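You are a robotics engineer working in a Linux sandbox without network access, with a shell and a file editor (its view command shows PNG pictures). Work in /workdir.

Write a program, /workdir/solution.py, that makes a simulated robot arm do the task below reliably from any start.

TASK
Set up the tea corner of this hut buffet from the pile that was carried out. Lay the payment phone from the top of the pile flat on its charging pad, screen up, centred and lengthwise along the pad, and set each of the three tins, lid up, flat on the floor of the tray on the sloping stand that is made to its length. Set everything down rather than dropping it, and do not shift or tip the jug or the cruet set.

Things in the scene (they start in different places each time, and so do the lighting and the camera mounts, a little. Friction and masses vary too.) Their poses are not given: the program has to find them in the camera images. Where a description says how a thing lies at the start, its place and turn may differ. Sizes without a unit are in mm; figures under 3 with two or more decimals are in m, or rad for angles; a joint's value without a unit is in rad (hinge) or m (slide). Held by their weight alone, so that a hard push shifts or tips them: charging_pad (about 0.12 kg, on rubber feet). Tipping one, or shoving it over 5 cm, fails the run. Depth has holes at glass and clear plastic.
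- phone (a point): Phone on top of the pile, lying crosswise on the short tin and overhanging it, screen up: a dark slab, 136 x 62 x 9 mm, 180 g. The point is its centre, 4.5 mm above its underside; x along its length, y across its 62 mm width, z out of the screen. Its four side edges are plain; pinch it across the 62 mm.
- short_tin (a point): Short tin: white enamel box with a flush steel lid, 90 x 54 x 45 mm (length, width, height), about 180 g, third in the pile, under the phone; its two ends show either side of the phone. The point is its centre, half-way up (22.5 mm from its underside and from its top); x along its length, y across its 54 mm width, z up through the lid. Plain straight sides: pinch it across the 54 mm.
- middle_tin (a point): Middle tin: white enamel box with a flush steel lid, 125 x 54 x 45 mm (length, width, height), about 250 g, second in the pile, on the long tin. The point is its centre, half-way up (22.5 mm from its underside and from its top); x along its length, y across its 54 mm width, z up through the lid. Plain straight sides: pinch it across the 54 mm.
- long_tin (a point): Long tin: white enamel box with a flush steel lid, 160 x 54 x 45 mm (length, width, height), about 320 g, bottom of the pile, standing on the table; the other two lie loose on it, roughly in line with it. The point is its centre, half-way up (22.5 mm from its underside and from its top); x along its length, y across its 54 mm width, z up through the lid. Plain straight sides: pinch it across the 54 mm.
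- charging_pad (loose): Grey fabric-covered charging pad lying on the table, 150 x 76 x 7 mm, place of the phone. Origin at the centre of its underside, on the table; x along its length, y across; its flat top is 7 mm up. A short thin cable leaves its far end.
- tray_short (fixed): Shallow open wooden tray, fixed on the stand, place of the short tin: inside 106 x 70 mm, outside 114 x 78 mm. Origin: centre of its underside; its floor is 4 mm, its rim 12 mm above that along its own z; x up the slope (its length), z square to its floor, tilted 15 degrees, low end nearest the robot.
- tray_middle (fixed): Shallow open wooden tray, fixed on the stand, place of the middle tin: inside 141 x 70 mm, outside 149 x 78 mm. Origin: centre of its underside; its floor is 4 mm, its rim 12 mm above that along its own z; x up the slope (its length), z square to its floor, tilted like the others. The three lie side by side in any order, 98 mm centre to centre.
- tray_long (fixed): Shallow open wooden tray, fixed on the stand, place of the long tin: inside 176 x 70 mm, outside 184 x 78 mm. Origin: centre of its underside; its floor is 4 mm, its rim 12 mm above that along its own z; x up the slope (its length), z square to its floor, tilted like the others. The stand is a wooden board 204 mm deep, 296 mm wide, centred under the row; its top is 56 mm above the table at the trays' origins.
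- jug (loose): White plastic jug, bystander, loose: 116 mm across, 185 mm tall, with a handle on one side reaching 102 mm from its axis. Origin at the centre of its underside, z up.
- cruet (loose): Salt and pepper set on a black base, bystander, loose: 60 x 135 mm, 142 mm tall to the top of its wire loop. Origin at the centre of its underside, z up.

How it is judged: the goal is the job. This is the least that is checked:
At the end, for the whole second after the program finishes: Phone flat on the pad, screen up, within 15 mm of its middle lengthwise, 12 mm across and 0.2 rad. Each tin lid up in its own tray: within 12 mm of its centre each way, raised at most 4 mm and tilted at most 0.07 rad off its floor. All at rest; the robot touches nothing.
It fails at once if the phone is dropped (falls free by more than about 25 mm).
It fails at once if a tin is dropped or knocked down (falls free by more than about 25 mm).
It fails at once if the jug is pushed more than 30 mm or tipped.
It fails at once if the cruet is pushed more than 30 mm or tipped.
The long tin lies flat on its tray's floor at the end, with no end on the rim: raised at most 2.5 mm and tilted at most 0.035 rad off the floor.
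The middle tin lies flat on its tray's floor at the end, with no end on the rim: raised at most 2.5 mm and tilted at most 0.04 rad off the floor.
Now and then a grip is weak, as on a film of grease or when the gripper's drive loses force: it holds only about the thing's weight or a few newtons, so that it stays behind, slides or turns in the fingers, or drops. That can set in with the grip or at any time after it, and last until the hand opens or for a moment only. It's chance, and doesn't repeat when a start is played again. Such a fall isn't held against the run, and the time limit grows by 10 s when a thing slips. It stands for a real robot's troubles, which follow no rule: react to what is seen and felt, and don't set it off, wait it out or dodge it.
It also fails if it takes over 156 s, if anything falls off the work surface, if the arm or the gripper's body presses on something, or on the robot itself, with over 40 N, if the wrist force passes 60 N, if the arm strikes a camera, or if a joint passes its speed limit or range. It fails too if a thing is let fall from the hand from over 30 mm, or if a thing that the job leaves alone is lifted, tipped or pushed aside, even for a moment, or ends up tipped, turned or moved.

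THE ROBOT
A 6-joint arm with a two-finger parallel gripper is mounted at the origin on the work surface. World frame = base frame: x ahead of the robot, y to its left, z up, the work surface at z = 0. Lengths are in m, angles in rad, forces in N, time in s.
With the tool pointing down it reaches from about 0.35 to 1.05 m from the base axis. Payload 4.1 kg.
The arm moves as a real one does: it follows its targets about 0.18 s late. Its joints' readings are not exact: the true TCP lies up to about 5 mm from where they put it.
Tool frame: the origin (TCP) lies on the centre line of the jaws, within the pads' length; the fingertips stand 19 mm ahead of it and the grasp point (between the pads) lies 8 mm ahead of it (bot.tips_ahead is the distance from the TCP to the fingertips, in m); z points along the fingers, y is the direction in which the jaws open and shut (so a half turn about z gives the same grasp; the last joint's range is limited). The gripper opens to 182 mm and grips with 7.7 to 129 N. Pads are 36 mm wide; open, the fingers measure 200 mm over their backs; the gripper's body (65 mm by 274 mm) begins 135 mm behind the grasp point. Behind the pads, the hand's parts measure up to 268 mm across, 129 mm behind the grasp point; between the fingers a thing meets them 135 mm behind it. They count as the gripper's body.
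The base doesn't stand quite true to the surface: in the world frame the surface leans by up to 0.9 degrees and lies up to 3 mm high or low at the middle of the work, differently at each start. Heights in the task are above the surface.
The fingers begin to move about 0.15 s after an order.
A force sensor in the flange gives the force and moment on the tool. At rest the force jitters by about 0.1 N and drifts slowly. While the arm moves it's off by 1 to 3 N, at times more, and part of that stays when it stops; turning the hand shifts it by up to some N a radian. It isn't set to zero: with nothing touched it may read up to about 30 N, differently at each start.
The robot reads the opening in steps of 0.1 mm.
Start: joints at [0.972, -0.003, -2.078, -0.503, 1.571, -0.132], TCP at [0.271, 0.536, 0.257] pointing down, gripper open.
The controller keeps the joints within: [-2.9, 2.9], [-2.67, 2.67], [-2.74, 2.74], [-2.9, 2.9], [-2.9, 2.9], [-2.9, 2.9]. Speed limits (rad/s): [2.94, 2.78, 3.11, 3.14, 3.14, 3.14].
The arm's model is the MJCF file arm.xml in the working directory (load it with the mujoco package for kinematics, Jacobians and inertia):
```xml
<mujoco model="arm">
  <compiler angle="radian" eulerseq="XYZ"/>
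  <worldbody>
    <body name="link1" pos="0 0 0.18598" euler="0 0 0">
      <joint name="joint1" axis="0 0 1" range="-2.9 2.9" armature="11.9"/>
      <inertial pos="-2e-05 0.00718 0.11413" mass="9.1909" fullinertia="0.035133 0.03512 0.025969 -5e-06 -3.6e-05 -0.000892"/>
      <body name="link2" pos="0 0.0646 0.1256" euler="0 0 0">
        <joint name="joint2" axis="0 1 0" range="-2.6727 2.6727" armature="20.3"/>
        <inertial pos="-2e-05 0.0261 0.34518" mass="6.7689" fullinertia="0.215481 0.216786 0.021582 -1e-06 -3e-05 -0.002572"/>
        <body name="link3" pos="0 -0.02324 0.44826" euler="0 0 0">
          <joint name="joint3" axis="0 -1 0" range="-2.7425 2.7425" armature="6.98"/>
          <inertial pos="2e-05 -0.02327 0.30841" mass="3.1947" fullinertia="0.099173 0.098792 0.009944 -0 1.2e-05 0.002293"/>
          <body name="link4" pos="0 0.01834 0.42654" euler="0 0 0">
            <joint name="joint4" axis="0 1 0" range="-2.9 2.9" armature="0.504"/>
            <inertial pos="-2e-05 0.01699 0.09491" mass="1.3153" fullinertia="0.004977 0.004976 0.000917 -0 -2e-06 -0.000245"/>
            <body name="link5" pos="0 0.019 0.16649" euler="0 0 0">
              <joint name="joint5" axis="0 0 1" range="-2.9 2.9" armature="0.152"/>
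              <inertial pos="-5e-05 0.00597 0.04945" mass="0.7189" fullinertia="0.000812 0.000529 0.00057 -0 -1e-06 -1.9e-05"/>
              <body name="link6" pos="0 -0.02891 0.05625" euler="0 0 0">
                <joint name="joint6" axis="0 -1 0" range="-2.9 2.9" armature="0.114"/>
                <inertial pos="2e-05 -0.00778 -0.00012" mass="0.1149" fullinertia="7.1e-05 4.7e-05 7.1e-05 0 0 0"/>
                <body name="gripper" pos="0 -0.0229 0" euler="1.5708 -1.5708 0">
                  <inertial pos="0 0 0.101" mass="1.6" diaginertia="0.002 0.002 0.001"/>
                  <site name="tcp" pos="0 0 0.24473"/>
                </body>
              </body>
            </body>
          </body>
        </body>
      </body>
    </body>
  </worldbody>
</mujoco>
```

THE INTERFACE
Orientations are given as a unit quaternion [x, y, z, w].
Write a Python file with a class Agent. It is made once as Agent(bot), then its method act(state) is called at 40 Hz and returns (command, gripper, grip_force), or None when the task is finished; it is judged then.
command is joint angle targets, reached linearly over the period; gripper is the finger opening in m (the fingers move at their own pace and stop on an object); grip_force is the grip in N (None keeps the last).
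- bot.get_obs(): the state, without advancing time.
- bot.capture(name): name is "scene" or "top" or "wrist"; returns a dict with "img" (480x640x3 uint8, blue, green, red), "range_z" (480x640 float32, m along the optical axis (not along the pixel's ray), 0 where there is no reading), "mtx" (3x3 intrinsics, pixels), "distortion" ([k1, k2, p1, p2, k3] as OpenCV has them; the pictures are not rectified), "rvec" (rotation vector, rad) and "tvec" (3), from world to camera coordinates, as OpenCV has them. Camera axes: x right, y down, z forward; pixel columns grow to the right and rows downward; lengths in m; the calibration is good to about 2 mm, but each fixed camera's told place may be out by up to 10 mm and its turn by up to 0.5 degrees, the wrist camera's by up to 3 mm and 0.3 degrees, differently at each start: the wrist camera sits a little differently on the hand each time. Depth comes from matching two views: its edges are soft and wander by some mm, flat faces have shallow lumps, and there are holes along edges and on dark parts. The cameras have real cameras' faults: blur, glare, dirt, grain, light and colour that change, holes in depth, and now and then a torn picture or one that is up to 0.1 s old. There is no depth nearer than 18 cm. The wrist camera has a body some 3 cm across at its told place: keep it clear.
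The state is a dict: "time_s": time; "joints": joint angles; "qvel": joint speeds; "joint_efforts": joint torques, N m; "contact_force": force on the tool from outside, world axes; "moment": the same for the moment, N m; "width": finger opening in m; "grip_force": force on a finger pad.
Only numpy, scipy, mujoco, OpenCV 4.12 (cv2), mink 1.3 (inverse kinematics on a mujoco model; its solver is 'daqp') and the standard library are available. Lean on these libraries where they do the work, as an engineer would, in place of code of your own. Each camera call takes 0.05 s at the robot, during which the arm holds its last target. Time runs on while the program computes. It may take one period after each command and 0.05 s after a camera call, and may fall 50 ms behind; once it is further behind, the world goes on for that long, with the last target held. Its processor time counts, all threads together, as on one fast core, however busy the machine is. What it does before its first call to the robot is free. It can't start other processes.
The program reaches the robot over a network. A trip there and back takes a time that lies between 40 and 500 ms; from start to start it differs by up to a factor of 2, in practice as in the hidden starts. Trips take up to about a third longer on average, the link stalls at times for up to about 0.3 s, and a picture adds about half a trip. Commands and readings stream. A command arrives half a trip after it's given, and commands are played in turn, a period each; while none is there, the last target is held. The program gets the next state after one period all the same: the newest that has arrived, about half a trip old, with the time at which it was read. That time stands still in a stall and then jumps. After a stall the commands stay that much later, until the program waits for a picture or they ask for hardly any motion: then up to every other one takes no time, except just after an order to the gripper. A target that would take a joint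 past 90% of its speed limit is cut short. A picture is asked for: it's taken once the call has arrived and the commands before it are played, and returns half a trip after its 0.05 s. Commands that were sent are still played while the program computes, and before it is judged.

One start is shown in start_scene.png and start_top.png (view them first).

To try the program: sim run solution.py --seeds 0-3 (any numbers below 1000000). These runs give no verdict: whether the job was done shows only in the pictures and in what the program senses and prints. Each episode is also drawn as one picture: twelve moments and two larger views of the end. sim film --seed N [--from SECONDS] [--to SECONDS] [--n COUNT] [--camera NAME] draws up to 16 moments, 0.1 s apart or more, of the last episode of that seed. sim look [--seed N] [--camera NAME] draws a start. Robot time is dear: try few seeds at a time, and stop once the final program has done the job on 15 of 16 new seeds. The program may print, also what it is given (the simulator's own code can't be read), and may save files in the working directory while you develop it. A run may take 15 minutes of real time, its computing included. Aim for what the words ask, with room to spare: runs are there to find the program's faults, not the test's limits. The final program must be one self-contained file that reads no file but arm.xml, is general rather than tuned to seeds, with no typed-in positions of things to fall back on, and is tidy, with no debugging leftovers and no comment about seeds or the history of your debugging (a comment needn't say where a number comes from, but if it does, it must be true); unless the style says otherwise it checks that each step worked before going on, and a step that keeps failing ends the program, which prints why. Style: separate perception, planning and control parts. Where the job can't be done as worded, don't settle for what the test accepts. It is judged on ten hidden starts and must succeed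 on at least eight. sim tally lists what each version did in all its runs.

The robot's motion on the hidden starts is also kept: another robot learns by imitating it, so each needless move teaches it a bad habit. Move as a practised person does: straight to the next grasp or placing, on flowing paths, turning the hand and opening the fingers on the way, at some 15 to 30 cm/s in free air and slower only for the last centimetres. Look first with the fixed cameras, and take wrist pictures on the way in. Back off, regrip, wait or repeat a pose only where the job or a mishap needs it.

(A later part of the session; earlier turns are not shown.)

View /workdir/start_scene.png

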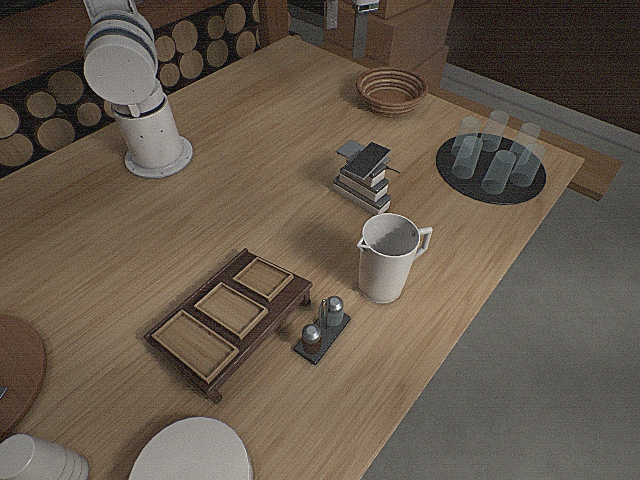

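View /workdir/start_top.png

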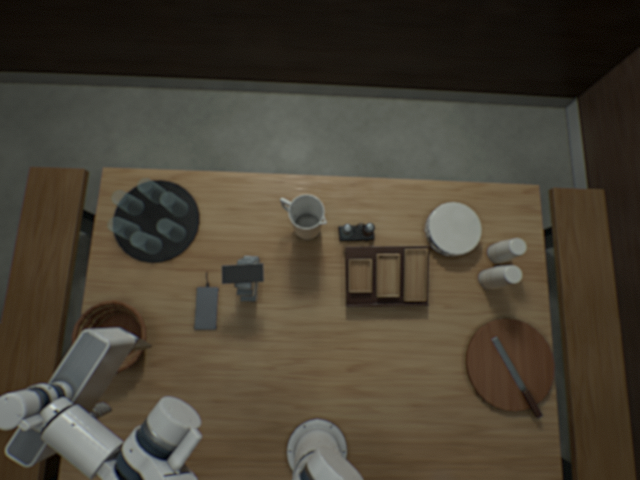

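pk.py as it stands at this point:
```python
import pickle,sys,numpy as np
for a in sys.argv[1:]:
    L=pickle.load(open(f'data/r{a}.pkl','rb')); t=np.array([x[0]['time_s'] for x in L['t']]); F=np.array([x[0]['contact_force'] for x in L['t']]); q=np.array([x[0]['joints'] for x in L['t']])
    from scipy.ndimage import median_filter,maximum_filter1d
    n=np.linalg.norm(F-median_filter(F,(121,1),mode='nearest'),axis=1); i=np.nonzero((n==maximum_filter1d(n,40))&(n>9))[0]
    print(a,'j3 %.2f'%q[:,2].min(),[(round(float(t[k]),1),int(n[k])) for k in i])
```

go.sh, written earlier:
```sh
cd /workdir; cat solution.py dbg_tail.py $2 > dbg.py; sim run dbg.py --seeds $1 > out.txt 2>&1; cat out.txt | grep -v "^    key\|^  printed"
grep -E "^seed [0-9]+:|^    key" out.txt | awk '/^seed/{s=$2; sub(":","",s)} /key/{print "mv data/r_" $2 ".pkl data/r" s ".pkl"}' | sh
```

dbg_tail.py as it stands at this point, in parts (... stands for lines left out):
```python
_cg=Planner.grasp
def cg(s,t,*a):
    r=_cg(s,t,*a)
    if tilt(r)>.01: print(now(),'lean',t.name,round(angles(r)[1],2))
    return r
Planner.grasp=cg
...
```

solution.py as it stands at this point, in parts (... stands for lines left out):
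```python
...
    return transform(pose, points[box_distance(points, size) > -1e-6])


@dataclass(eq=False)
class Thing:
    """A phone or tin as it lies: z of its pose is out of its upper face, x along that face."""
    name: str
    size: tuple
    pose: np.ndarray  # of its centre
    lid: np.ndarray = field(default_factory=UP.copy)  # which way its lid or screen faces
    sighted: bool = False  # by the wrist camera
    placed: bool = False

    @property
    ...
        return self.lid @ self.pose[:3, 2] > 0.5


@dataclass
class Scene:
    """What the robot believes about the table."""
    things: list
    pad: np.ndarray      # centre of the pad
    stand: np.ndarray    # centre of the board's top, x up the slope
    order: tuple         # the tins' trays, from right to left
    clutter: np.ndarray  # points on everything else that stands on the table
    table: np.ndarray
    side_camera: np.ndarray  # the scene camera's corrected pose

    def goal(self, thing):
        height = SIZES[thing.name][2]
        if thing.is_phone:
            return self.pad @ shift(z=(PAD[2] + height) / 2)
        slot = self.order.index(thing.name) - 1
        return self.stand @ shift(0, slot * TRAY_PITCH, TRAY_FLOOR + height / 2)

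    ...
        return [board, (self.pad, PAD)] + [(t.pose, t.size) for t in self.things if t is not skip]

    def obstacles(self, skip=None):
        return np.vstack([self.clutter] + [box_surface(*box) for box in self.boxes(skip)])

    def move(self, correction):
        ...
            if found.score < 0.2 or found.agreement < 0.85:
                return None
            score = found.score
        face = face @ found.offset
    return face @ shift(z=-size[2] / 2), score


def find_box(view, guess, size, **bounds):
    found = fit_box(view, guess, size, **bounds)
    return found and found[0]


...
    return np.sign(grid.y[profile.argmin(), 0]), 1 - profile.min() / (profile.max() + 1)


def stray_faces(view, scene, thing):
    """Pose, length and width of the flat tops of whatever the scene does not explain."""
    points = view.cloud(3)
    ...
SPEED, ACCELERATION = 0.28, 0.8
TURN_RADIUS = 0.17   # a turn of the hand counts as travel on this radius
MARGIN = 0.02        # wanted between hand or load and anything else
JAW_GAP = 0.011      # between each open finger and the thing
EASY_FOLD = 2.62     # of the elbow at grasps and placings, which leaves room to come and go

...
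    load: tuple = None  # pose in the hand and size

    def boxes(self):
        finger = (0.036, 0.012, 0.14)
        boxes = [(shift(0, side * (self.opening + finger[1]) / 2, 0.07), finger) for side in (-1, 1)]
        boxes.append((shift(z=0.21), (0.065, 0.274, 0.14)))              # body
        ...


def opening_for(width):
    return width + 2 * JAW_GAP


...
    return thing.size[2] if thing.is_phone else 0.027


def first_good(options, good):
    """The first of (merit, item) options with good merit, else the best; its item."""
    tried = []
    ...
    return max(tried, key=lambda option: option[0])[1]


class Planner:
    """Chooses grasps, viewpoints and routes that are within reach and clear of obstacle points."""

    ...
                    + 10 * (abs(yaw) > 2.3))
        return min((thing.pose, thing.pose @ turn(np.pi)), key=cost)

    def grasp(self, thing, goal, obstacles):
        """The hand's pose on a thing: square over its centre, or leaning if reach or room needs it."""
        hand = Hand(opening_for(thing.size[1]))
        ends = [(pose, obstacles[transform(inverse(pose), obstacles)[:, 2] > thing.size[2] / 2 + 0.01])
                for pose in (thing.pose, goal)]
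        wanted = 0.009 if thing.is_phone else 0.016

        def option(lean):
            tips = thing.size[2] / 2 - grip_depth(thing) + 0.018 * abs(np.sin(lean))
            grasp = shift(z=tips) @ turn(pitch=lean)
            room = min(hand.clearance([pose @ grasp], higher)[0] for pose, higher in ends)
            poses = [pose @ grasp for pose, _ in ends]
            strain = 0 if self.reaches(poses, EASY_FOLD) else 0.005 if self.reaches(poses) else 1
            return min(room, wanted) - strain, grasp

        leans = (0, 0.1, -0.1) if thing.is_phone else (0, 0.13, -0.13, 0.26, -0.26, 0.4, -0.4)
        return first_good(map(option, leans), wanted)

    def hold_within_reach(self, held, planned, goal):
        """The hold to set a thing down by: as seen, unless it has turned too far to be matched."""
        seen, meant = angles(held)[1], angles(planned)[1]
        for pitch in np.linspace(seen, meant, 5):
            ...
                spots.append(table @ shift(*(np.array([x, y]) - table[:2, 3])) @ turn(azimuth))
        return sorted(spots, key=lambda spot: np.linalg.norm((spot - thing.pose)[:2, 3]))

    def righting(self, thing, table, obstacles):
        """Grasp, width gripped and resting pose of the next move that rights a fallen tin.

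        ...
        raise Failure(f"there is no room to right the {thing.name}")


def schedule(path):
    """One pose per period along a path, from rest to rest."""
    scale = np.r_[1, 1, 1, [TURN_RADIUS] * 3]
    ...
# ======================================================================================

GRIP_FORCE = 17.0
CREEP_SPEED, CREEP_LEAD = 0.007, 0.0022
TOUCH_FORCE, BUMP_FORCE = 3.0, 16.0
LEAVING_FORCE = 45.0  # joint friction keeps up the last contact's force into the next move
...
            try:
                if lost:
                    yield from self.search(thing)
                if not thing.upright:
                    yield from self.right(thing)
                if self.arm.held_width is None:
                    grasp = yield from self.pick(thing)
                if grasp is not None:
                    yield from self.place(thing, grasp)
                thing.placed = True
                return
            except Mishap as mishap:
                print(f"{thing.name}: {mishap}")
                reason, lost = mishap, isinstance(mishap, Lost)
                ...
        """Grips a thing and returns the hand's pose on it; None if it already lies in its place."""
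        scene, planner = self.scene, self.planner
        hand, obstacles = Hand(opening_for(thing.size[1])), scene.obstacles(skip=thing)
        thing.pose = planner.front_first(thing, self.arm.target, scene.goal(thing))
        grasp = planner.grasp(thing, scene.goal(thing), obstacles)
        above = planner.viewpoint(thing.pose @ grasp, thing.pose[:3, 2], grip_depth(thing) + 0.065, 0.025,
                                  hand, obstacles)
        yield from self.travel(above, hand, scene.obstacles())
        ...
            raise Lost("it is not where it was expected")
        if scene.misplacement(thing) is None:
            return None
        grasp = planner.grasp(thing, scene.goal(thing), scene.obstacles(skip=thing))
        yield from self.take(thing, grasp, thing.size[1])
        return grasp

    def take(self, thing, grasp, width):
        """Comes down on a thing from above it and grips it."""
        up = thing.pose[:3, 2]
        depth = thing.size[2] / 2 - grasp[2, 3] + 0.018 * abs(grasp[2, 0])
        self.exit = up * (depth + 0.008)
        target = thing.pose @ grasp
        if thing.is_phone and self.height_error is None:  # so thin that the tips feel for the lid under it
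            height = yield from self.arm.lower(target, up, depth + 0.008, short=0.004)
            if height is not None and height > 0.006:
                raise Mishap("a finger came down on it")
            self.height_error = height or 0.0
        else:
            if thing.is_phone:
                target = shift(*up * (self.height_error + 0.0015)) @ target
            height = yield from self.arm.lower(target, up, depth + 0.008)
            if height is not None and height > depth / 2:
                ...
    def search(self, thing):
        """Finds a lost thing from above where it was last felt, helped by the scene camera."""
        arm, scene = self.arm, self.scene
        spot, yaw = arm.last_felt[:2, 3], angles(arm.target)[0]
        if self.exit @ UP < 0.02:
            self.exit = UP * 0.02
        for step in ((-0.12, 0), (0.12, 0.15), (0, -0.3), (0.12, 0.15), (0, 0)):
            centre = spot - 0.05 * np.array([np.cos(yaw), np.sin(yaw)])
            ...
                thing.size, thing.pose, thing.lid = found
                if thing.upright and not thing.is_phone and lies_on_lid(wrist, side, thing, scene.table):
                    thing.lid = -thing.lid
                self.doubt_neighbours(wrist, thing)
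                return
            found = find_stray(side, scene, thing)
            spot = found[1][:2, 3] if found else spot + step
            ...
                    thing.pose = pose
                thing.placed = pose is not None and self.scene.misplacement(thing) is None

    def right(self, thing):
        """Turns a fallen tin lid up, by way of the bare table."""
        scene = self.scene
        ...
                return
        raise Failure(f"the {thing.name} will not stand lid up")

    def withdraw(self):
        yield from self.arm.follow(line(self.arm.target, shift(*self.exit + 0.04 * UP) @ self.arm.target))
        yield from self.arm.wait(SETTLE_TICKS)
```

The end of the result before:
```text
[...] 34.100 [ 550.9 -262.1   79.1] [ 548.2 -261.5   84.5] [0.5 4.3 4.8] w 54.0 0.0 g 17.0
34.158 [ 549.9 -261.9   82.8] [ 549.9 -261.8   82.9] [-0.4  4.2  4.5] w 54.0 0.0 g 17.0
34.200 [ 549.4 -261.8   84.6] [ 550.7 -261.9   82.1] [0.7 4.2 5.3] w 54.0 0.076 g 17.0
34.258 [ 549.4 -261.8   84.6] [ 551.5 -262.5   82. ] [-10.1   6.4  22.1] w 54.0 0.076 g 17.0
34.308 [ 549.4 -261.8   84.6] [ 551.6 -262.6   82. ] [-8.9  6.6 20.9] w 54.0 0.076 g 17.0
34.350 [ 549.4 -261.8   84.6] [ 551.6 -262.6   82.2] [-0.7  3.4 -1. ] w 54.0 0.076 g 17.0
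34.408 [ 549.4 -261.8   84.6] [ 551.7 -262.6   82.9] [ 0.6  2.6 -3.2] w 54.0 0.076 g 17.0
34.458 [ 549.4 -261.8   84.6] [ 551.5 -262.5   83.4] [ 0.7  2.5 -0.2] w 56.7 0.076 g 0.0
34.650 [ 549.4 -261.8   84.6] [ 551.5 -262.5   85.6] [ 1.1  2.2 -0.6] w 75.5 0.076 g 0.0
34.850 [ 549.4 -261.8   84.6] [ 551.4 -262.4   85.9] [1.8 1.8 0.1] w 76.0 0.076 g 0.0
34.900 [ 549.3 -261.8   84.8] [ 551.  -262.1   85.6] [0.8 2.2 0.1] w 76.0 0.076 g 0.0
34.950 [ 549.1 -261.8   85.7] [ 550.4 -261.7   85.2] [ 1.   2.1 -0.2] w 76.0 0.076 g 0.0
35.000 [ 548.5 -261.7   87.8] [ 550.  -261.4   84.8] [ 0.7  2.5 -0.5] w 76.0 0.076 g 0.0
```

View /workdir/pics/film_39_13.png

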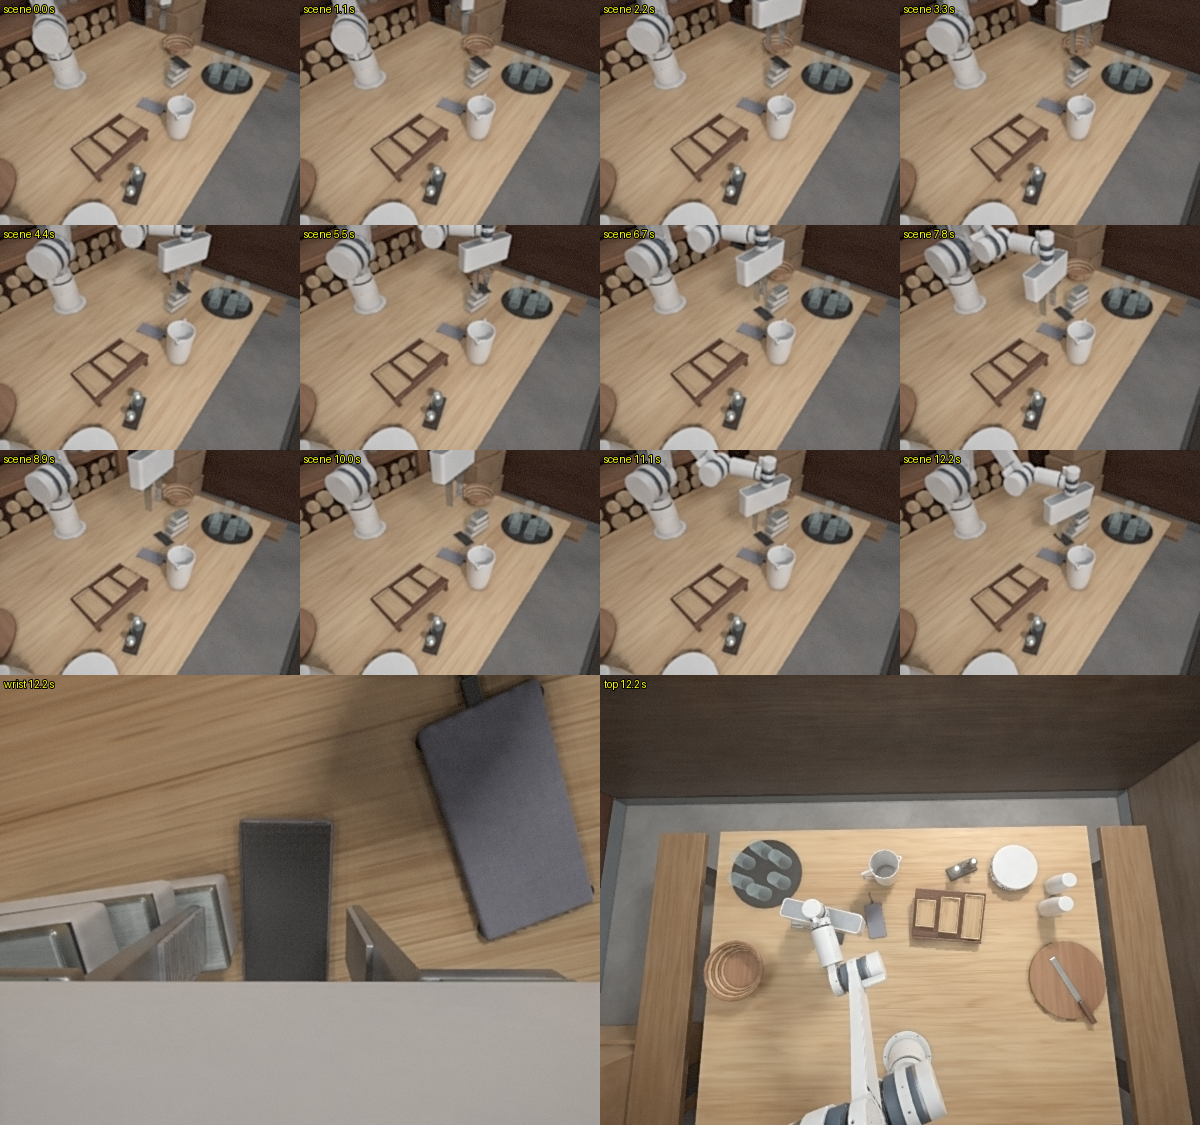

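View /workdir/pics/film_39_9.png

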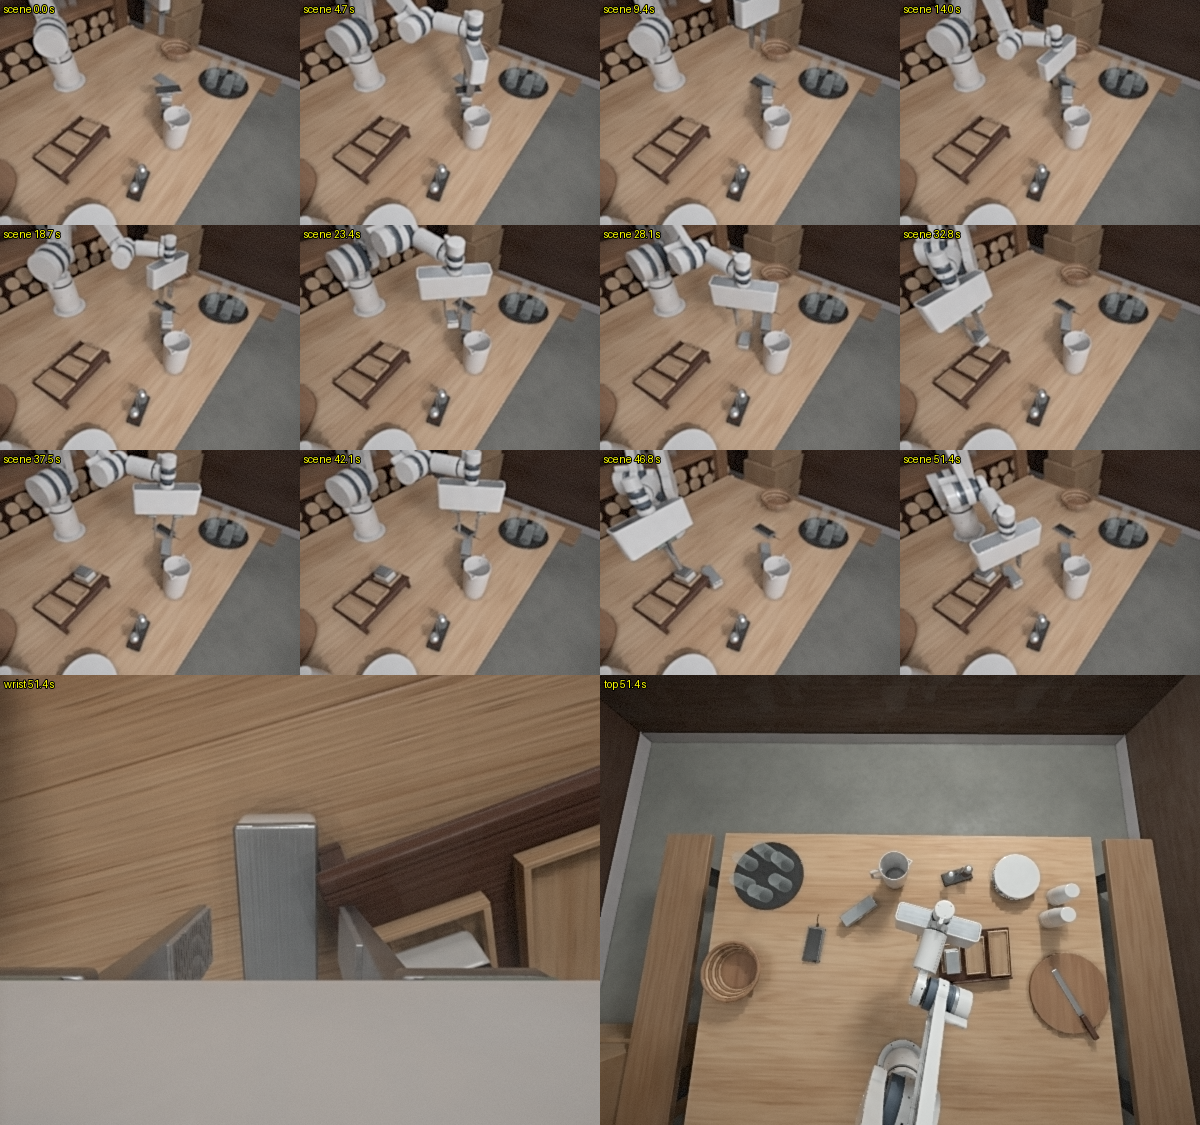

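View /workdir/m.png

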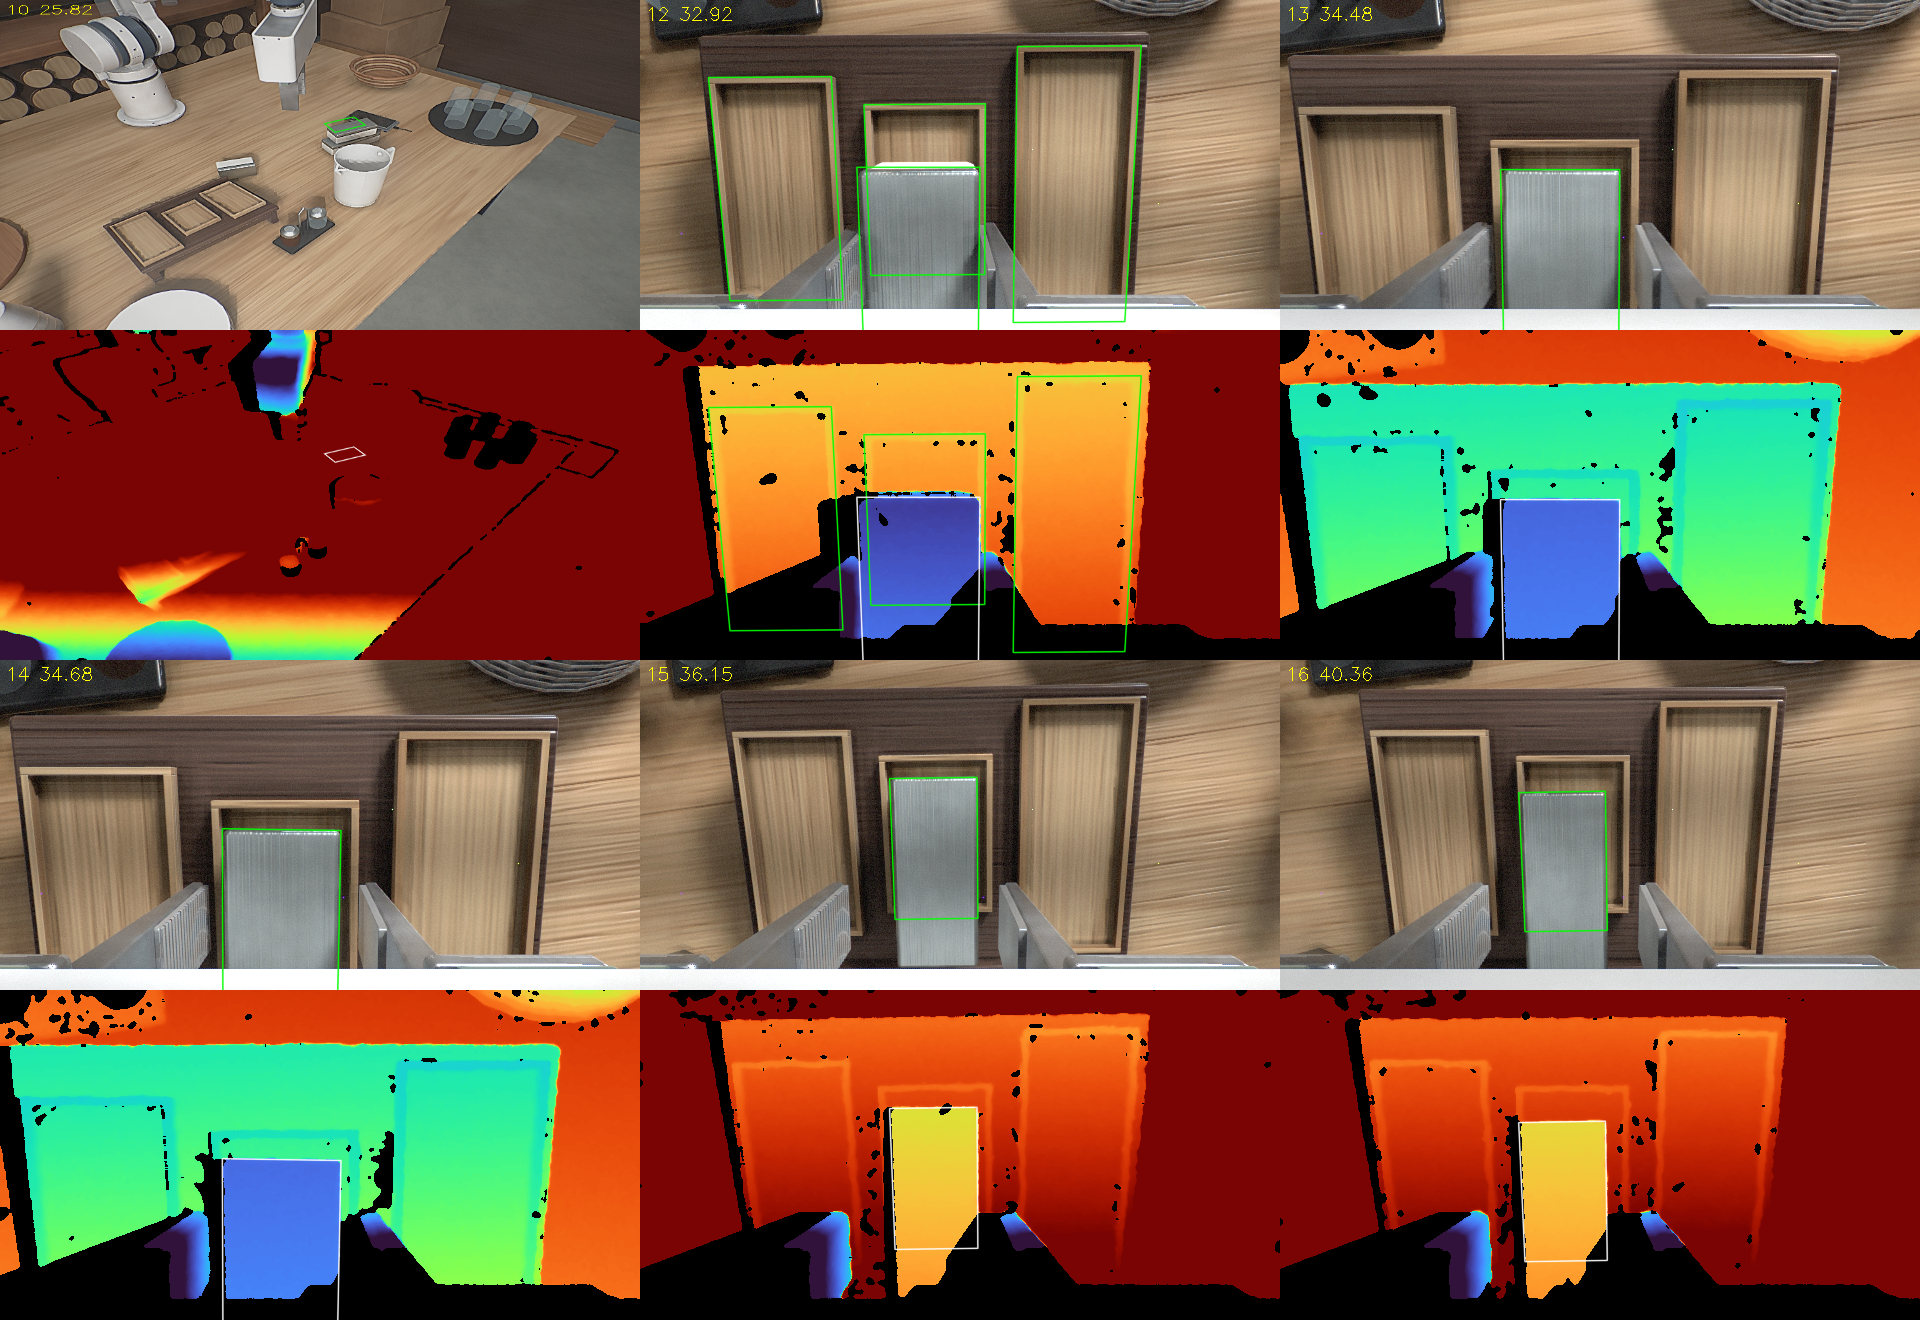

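```bash
cd /workdir; python - <<'E'
s=open('solution.py').read()
def rep(a,b):
    global s
    assert s.count(a)==1,a
    s=s.replace(a,b)
def between(a,b,new):
    global s
    i=s.index(a); j=s.index(b,i); old=s[i:j]; s=s[:i]+new+s[j:]; return old
rep("CREEP_SPEED, CREEP_LEAD = 0.007, 0.0022","CREEP_SPEED, CREEP_LEAD = 0.007, 0.002")
rep('''        face = face @ found.offset
    return face @ shift(z=-size[2] / 2), score
''','''        face = face @ found.offset
    for end in (-1, 1):  # a face that goes on past its ends belongs to something longer
        beyond = view.relief(face @ shift(end * (size[0] / 2 + 0.014)), Grid(0.006, size[1] / 2 - 0.006, 0.002))
        if (np.abs(beyond) < 0.002).mean() > 0.6:
            return None
    return face @ shift(z=-size[2] / 2), score
''')
rep('''    side_camera: np.ndarray  # the scene camera's corrected pose
''','''    side_camera: np.ndarray  # the scene camera's corrected pose
    nearby: np.ndarray = field(default_factory=lambda: np.empty((0, 3)))  # points around a fallen thing
''')
rep("np.vstack([self.clutter] + [","np.vstack([self.clutter, self.nearby] + [")
rep("def stray_faces(",'''def surroundings(view, thing, table):
    """Points on whatever stands close to a thing, as the wrist camera sees it now."""
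    points = view.cloud(4)
    distance = box_distance(transform(inverse(thing.pose), points), thing.size)
    height = transform(inverse(table), points)[:, 2]
    points = points[(distance > 0.01) & (distance < 0.08) & (height > 0.005) & (height < JUG_HEIGHT)]
    return points[cKDTree(points).query(points, k=6)[0][:, -1] < 0.008]


def stray_faces(''')
rep('''                self.doubt_neighbours(wrist, thing)
''','''                scene.nearby = surroundings(wrist, thing, scene.table)
                self.doubt_neighbours(wrist, thing)
''')
rep('''        spot, yaw = arm.last_felt[:2, 3], angles(arm.target)[0]
''','''        spot, yaw = arm.last_felt[:2, 3], angles(arm.target)[0]
        scene.nearby = np.empty((0, 3))
''')
rep('''                thing.placed = True
                return
''','''                thing.placed, self.scene.nearby = True, np.empty((0, 3))
                return
''')
rep("def first_good(",'''def pinch(thing, lean=0.0, across=0.0, along=0.0):
    """The hand's pose on a thing: turned by `across` from its length, moved `along`, leaning."""
    tips = thing.size[2] / 2 - grip_depth(thing) + PAD_HALF_WIDTH * abs(np.sin(lean))
    return turn(across) @ shift(along, 0, tips) @ turn(pitch=lean)


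def reach_down(thing, grasp):
    """How far below a thing's top the lowest corner of the fingertips comes."""
    return thing.size[2] / 2 - grasp[2, 3] + PAD_HALF_WIDTH * abs(grasp[2, 0])


def room(thing, pose, grasp, opening, obstacles):
    """The open hand's clearance at a grasp on a thing at a pose, leaving out what it lies on."""
    floor = thing.size[2] / 2 - min(reach_down(thing, grasp) + 0.004, thing.size[2] - 0.004)
    higher = obstacles[transform(inverse(pose), obstacles)[:, 2] > floor]
    return Hand(opening).clearance([pose @ grasp], higher)[0]


def above_table(pose, opening, table):
    """A hand pose, raised along its fingers if a corner of them would touch the table."""
    corners = np.array(list(itertools.product((-PAD_HALF_WIDTH, PAD_HALF_WIDTH),
                                              (-opening / 2 - 0.009, opening / 2 + 0.009), [0])))
    return pose @ shift(z=max(0.0, 0.0015 - transform(inverse(table) @ pose, corners)[:, 2].min()))


def first_good(''')
rep("JAW_GAP = 0.011 ","PAD_HALF_WIDTH, MAX_OPENING = 0.018, 0.182\nLEAST_ROOM = 0.003   # beside the open fingers\nJAW_GAP = 0.011 ")
rep("finger = (0.036, 0.012, 0.14)","finger = (2 * PAD_HALF_WIDTH, 0.012, 0.14)")
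between("    def grasp(self","    def hold_within",'''    def grasp(self, thing, goal, obstacles):
        """The hand's pose on a thing: square over its centre, or leaning if reach or room needs it.

        None if the thing cannot be taken to its goal as it lies.
        """
        opening, wanted = opening_for(thing.size[1]), 0.009 if thing.is_phone else 0.016

        def option(lean):
            grasp = pinch(thing, lean)
            here, there = (room(thing, pose, grasp, opening, obstacles) for pose in (thing.pose, goal))
            poses = [thing.pose @ grasp, goal @ grasp]
            easy = self.reaches(poses, EASY_FOLD)
            if here < LEAST_ROOM or not (easy or self.reaches(poses)):
                return -1, None
            return min(here, there, wanted) - (0 if easy else 0.005), grasp

        leans = (0, 0.1, -0.1) if thing.is_phone else (0, 0.13, -0.13, 0.26, -0.26, 0.4, -0.4)
        return first_good(map(option, leans), wanted) if thing.upright else None

''')
between("    def righting(","def schedule(",'''    def rearrangement(self, thing, table, obstacles):
        """The next move by way of the bare table for a thing that lies badly.

        A fallen tin gets a quarter roll, gripped by its ends with the hand leaning over the lid at
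        first and over the other side at last. Whatever lacks room is carried to a free spot.
        """
        spots = self.free_spots(thing, table, obstacles)[:10]

        def fits(pose, grasp, opening, least):
            return (room(thing, pose, grasp, opening, obstacles) > least
                    and self.reaches([pose @ grasp, shift(z=0.07) @ pose @ grasp]))

        def rolls():
            side = thing.lid @ thing.pose[:3, 1]
            signs = [] if thing.upright else [np.sign(side)] if abs(side) > 0.5 else [1, -1]
            for lean, sign, facing in itertools.product(np.radians([45, 35, 55, 25, 65]), signs, (1, -1)):
                grasp = turn(roll=-sign * lean) @ turn(facing * np.pi / 2) @ shift(z=-0.002)
                lie = shift(z=thing.size[1] / 2) @ turn(roll=sign * np.pi / 2)
                yield grasp, thing.size[0], JAW_GAP, lie, (0, np.pi, np.pi / 2, -np.pi / 2)

        def carries():
            for gap, along, quarter, lean in itertools.product(
                    (JAW_GAP, 0.005), (0, 0.02, -0.02, 0.04, -0.04), (0, 1, -1, 2),
                    (0,) if thing.is_phone else (0, 0.35, -0.35)):
                width, length = thing.size[1 - quarter % 2], thing.size[quarter % 2]
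                if abs(along) < length / 2:
                    grasp = pinch(thing, lean, quarter * np.pi / 2, along)
                    yield grasp, width, gap, shift(z=thing.size[2] / 2), (0, np.pi)

        for grasp, width, gap, lie, yaws in itertools.chain(rolls(), carries()):
            opening = min(width + 2 * gap, MAX_OPENING)
            if not fits(thing.pose, grasp, opening, LEAST_ROOM):
                continue
            for spot, yaw in itertools.product(spots, yaws):
                rest = spot @ turn(yaw) @ lie
                turning = abs(angles(rest @ grasp)[0] - angles(thing.pose @ grasp)[0])
                if (turning < 1.7 and self.reaches([rest @ grasp, shift(z=0.07) @ rest @ grasp])
                        and Hand(opening_for(width)).clearance([rest @ grasp], obstacles)[0] > 0.012):
                    return Rearrangement(grasp, width, opening, rest)
        raise Failure(f"there is no room to take the {thing.name} as it lies")


''')
rep("class Planner:",'''@dataclass
class Rearrangement:
    grasp: np.ndarray
    width: float    # of the thing between the fingers
    opening: float
    rest: np.ndarray


class Planner:''')
rep('''                if not thing.upright:
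                    yield from self.right(thing)
                if self.arm.held_width is None:
''','''                if self.arm.held_width is None:
                    yield from self.make_graspable(thing)
''')
rep('''        thing.pose = planner.front_first(thing, self.arm.target, scene.goal(thing))
        grasp = planner.grasp(thing, scene.goal(thing), obstacles)
''','''        grasp = planner.grasp(thing, scene.goal(thing), obstacles)
''')
rep('''        grasp = planner.grasp(thing, scene.goal(thing), scene.obstacles(skip=thing))
        yield from self.take''','''        grasp = planner.grasp(thing, scene.goal(thing), scene.obstacles(skip=thing))
        if grasp is None:
            raise Mishap("there is no room for the hand")
        yield from self.take''')
between("        up = thing.pose[:3, 2]\n        depth =","        if thing.is_phone and self.height_error",'''        up, depth, target = thing.pose[:3, 2], reach_down(thing, grasp), thing.pose @ grasp
        self.exit = up * (depth + 0.008)
''')
rep('''            if thing.is_phone:
                target = shift(*up * (self.height_error + 0.0015)) @ target
''','''            target = shift(*up * 0.0015 * thing.is_phone) @ target
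            target = shift(*up * self.height_error) @ above_table(target, self.arm.opening, self.scene.table)
''')
between("    def right(self","    def withdraw",'''    def make_graspable(self, thing):
        """Rights a fallen tin, and moves what lies too tight or too close in for the usual grasp."""
        scene, planner = self.scene, self.planner
        for _ in range(5):
            obstacles = scene.obstacles(skip=thing)
            thing.pose = planner.front_first(thing, self.arm.target, scene.goal(thing))
            if planner.grasp(thing, scene.goal(thing), obstacles) is not None:
                return
            print(f"{thing.name}: it {'lies out of easy reach' if thing.upright else 'is not lid up'}")
            move = planner.rearrangement(thing, scene.table, obstacles)
            rise = thing.pose[:3, 2] * (reach_down(thing, move.grasp) + 0.04)
            yield from self.travel(shift(*rise) @ thing.pose @ move.grasp, Hand(move.opening), scene.obstacles())
            yield from self.take(thing, move.grasp, move.width)
            held = inverse(move.grasp)
            try:
                yield from self.travel(shift(z=0.06) @ move.rest @ move.grasp,
                                       Hand(move.width, (held, thing.size)), obstacles)
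            except Lost:
                raise
            except Mishap as mishap:
                raise Failure(f"{thing.name}: {mishap}") from None
            yield from self.set_down(thing, shift(z=0.001) @ move.rest, held, move.width, up=UP)
            self.exit = UP * 0.05
            yield from self.search(thing)
        raise Failure(f"the {thing.name} cannot be brought to lie well")

''')
rep("    return width + 2 * JAW_GAP","    return min(width + 2 * JAW_GAP, MAX_OPENING)")
open('solution.py','w').write(s)
s=open('dbg_tail.py').read()
s=s.replace("    if tilt(r)>.01:","    if r is not None and tilt(r)>.01 and VERB:")
s=s.replace("class B:","""_ra=Planner.rearrangement
def ra(s,*a):
    r=_ra(s,*a); print(now(),'rearrange',as_row(r.grasp),r.width,r.opening,r.rest[:3,3]); return r
Planner.rearrangement=ra
class B:""")
open('dbg_tail.py','w').write(s)
E
bash go.sh 9,12,13,15 drop.py | cut -c1-150; python pk.py 9 12 13 15
```

```text
seed 9: ran (115.34 s, 0.65 s of it while the program computed)
  peaks (forces smoothed over 0.04 s; joint_speed as a share of its limit): {'wrist_N': 25.58, 'joint_speed': 0.53}
    6.97 DROP phone [0.48   0.3442 0.1192]
    phone: it slipped from the fingers
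    10.13 stray 4 ((0.136, 0.062, 0.009), array([ 0.4695,  0.3449,  0.0087,  0.0023, -0.0089,  0.156 ]), array([-0. , -0.2,  1. ]), array([-1.  ,  0.1
    phone: it slipped from the fingers
    27.78 DROP short tin [0.5831 0.1241 0.175 ]
    short tin: it slipped from the fingers
    31.09 stray 11 ((0.09, 0.054, 0.045), array([ 0.5737,  0.0726,  0.0206,  2.1768, -0.0001,  0.0168]), array([0., 0., 1.]), array([-1.  ,  0.22], dt
      lid False 0.88469607 2.33017
    46.02 DROP middle tin [ 0.4662 -0.1354  0.1612]
    middle tin: it slipped from the fingers
    49.17 stray 17 ((0.125, 0.045, 0.054), array([ 0.4027,  0.0018,  0.0262,  3.1031, -0.0124, -0.0148]), array([-0., -1., -0.]), array([1.  , 0.67], 
    middle tin: it is not lid up
    49.17 rearrange [ 0.      0.0014 -0.0014  1.5708 -0.7854  0.    ] 0.125 0.147 [0.4403 0.0002 0.0231]
    59.1 stray 19 ((0.125, 0.054, 0.045), array([ 0.4392,  0.0043,  0.022 ,  0.0127,  0.0131, -0.0077]), array([0., 0., 1.]), array([1.  , 0.05], dtyp
      lid False 0.81736904 3.2059433
    middle tin: it slipped from the fingers
    79.4 DROP long tin [ 0.5177 -0.0798  0.1704]
    long tin: it slipped from the fingers
    82.63 stray 26 ((0.16, 0.054, 0.045), array([ 0.5168, -0.0343,  0.0208,  3.1091, -0.0112,  0.0079]), array([0., 0., 1.]), array([-1.  ,  0.11], dt
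      lid True 1.3333333 1.0277725
    long tin: it is not lid up
    82.63 rearrange [ 0.     -0.0014 -0.0014  1.5708  0.7854 -0.    ] 0.16 0.182 [0.4978 0.0501 0.0267]
    92.58 stray 28 ((0.16, 0.045, 0.054), array([ 0.495 ,  0.0481,  0.0255,  0.1142,  0.0142, -0.0127]), array([-0.1,  1. , -0. ]), array([1.  , 0.48]
    long tin: it is not lid up
    92.58 rearrange [ 0.     -0.0014 -0.0014  1.5708  0.7854 -0.    ] 0.16 0.182 [0.4977 0.0501 0.0222]
    101.68 stray 30 ((0.16, 0.054, 0.045), array([ 0.496 ,  0.0475,  0.0214,  0.1044,  0.0147, -0.0053]), array([0., 0., 1.]), array([1.  , 0.06], dty
      lid False 0.8865546 2.646431
    Done: the phone is on its pad and the tins are in their trays.
seed 12: ran (122.71 s, 1.04 s of it while the program computed)
  peaks (forces smoothed over 0.04 s; joint_speed as a share of its limit): {'wrist_N': 23.7, 'joint_speed': 0.81}
    6.46 DROP phone [0.5594 0.2591 0.1812]
    phone: it slipped from the fingers
    9.57 stray 4 ((0.136, 0.062, 0.009), array([0.4822, 0.3003, 0.002 , 2.9147, 0.0094, 0.0205]), array([-0.,  0.,  1.]), array([1.  , 0.16], dtype=fl
    phone: it lies out of easy reach
    9.57 rearrange [ 0.02    0.     -0.0045  0.      0.      0.    ] 0.062 0.08399999999999999 [0.3631 0.2485 0.0023]
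    18.35 stray 6 ((0.136, 0.062, 0.009), array([ 0.3602,  0.249 ,  0.0001,  0.6023,  0.0024, -0.0124]), array([-0.,  0.,  1.]), array([-1.  ,  0.11],
    31.2 DROP short tin [0.5595 0.1687 0.1703]
    short tin: it slipped from the fingers
    34.72 stray 12 ((0.09, 0.054, 0.045), array([ 0.5396, -0.0154,  0.0222,  1.4576,  0.0073,  0.0007]), array([0., 0., 1.]), array([1.  , 0.25], dtyp
      lid True 1.3714285 0.9459232
    short tin: it is not lid up
    34.72 rearrange [ 0.     -0.0008 -0.0018 -1.5708 -0.4363 -0.    ] 0.09 0.11199999999999999 [0.4051 0.1715 0.0256]
    45.17 stray 14 ((0.09, 0.045, 0.054), array([ 0.4093,  0.1685,  0.0237,  0.4062, -0.0025, -0.007 ]), array([-0.4,  0.9, -0. ]), array([1.  , 0.76]
    short tin: it is not lid up
    45.17 rearrange [ 0.     -0.0014 -0.0014  1.5708  0.7854 -0.    ] 0.09 0.11199999999999999 [0.4051 0.1715 0.0211]
    56.38 stray 16 ((0.09, 0.054, 0.045), array([ 0.4046,  0.1649,  0.0195,  0.3939, -0.0006, -0.0132]), array([-0.,  0.,  1.]), array([1.  , 0.11], d
      lid False 0.7300885 3.2100732
    71.74 DROP middle tin [0.5579 0.1507 0.1352]
    middle tin: it slipped from the fingers
    75.31 stray 22 ((0.125, 0.054, 0.045), array([ 0.619 ,  0.0419,  0.0221,  0.719 ,  0.0045, -0.0099]), array([-0.,  0.,  1.]), array([1.  , 0.34], 
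      lid True 1.4181416 0.8921016
    middle tin: it is not lid up
    75.31 rearrange [ 0.     -0.0011 -0.0016  1.5708  0.6109 -0.    ] 0.125 0.147 [0.5571 0.0561 0.0274]
    86.02 stray 24 ((0.125, 0.045, 0.054), array([ 0.5514,  0.0514,  0.0264,  0.1005,  0.0018, -0.0421]), array([-0.1,  1. , -0. ]), array([1.  , 0.74
    middle tin: it is not lid up
    86.02 rearrange [ 0.     -0.0014 -0.0014  1.5708  0.7854 -0.    ] 0.125 0.147 [0.5571 0.0561 0.0229]
    95.53 stray 26 ((0.125, 0.054, 0.045), array([ 0.5535,  0.053 ,  0.0223,  0.0977, -0.0024, -0.0153]), array([-0.,  0.,  1.]), array([1.  , 0.13], 
      lid False 0.8498896 2.9330375
    109.13 DROP long tin [0.5687 0.2415 0.0578]
    long tin: it slipped from the fingers
    Done: the phone is on its pad and the tins are in their trays.
seed 13: ran (103.25 s, 0.53 s of it while the program computed)
  peaks (forces smoothed over 0.04 s; joint_speed as a share of its limit): {'wrist_N': 58.56, 'joint_speed': 0.51}
    6.15 DROP phone [0.5393 0.3092 0.1637]
    phone: it slipped from the fingers
    9.62 stray 4 ((0.136, 0.062, 0.009), array([ 0.5289,  0.2855,  0.0058,  2.9697, -0.0084,  0.0052]), array([0., 0., 1.]), array([-1.  ,  0.11], dty
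    phone: it lies out of easy reach
    9.62 rearrange [ 0.      0.     -0.0045  1.5708  0.      0.    ] 0.136 0.158 [0.3825 0.3221 0.0092]
    19.76 stray 6 ((0.136, 0.062, 0.009), array([0.38  , 0.3263, 0.0075, 0.6979, 0.0062, 0.0104]), array([ 0., -0.,  1.]), array([-1.  ,  0.17], dtype
    35.16 DROP short tin [0.54   0.0686 0.1537]
    short tin: it slipped from the fingers
    38.42 stray 12 ((0.09, 0.054, 0.045), array([0.5572, 0.0413, 0.0225, 0.3296, 0.0086, 0.003 ]), array([ 0., -0.,  1.]), array([-1.  ,  0.05], dtype
      lid False 0.9827586 4.3693933
    53.44 DROP middle tin [0.5368 0.0361 0.1384]
    middle tin: it slipped from the fingers
    56.77 stray 18 ((0.125, 0.054, 0.045), array([ 0.5536,  0.0061,  0.0224,  2.9501, -0.0119,  0.004 ]), array([0., 0., 1.]), array([1. , 0.1], dtype
      lid False 0.9913607 5.7003884
    middle tin: it lies out of easy reach
    56.77 rearrange [ 0.      0.     -0.0045  1.5708  0.      0.    ] 0.125 0.147 [0.439  0.2397 0.0267]
    middle tin: it slipped from the fingers
    middle tin: it lies out of easy reach
    61.97 rearrange [ 0.      0.     -0.0045  1.5708  0.      0.    ] 0.125 0.147 [0.439  0.2397 0.0267]
    72.58 stray 20 ((0.125, 0.054, 0.045), array([0.4397, 0.2404, 0.0247, 0.5011, 0.0101, 0.0052]), array([0., 0., 1.]), array([-1.  ,  0.09], dtype=f
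      lid False 0.78145695 6.9165993
    88.05 DROP long tin [0.5421 0.2947 0.1155]
    long tin: it slipped from the fingers
    91.28 stray 26 ((0.16, 0.054, 0.045), array([0.5396, 0.2765, 0.0239, 1.3582, 0.0008, 0.0134]), array([ 0., -0.,  1.]), array([-1.  ,  0.06], dtype
      lid False 0.8241526 6.5590434
    Done: the phone is on its pad and the tins are in their trays.
seed 15: ran (94.43 s, 0.59 s of it while the program computed)
  peaks (forces smoothed over 0.04 s; joint_speed as a share of its limit): {'wrist_N': 27.24, 'joint_speed': 0.52}
    5.52 DROP phone [0.4911 0.4316 0.1883]
    phone: it slipped from the fingers
    8.84 stray 4 None
    8.84 stray 4 None
    10.61 stray 6 ((0.136, 0.062, 0.009), array([0.3796, 0.3329, 0.0038, 0.3985, 0.0031, 0.0018]), array([ 0., -0.,  1.]), array([1.  , 0.06], dtype=f
    24.18 DROP short tin [0.5506 0.2219 0.1578]
    short tin: it slipped from the fingers
    27.68 stray 12 ((0.09, 0.045, 0.054), array([ 0.5701,  0.1316,  0.024 ,  2.7345, -0.0098, -0.0106]), array([-0.4, -0.9, -0. ]), array([1.  , 0.71]
    short tin: it is not lid up
    27.68 rearrange [0.     0.     0.     1.5708 0.     0.    ] 0.09 0.11199999999999999 [0.4312 0.0872 0.0254]
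    38.24 stray 14 ((0.09, 0.045, 0.054), array([0.4282, 0.082 , 0.0228, 0.1789, 0.0045, 0.008 ]), array([ 0.2, -1. , -0. ]), array([-1.  ,  0.68], dt
    short tin: it is not lid up
    38.24 rearrange [ 0.      0.0014 -0.0014  1.5708 -0.7854  0.    ] 0.09 0.11199999999999999 [0.4312 0.0872 0.0209]
    47.46 stray 16 ((0.09, 0.054, 0.045), array([ 0.4264,  0.0888,  0.0186,  0.2029, -0.0005,  0.0037]), array([ 0., -0.,  1.]), array([1.  , 0.04], d
      lid False 0.74556214 2.5656676
    60.94 DROP middle tin [0.4947 0.455  0.1104]
    middle tin: it slipped from the fingers
    64.43 stray 22 ((0.125, 0.054, 0.045), array([ 0.5121,  0.457 ,  0.0688,  2.9586, -0.0065, -0.0096]), array([ 0., -0.,  1.]), array([-1.  ,  0.05]
      lid False 0.6006192 4.6077466
    79.42 DROP long tin [0.5006 0.4292 0.0961]
    long tin: it slipped from the fingers
    82.86 stray 28 ((0.16, 0.054, 0.045), array([ 0.5073,  0.4226,  0.0233,  2.9747, -0.0063, -0.0055]), array([ 0., -0.,  1.]), array([-1.  ,  0.07],
      lid False 0.6749226 4.670846
    Done: the phone is on its pad and the tins are in their trays.
seed 9 drawn, picture: /workdir/pics/film_43_9.png
seed 12 drawn, picture: /workdir/pics/film_43_12.png
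seed 13 drawn, picture: /workdir/pics/film_43_13.png
seed 15 drawn, picture: /workdir/pics/film_43_15.png
4 run
9 j3 -2.66 [(5.3, 10), (22.7, 18), (39.0, 20), (56.3, 13), (72.2, 26), (89.9, 14), (96.0, 11), (99.1, 13)]
12 j3 -2.68 [(5.8, 9), (16.1, 16), (25.5, 18), (42.6, 25), (53.9, 16), (65.3, 24), (83.4, 12), (93.1, 13), (103.7, 19), (108.7, 14), (119.8, 13)]
13 j3 -2.66 [(5.0, 11), (17.3, 60), (28.8, 19), (46.1, 17), (70.1, 23), (81.5, 19), (100.3, 21)]
15 j3 -2.66 [(5.2, 11), (18.3, 14), (31.4, 12), (35.9, 29), (41.8, 10), (44.9, 18), (55.4, 16), (73.0, 16), (91.4, 17)]
```

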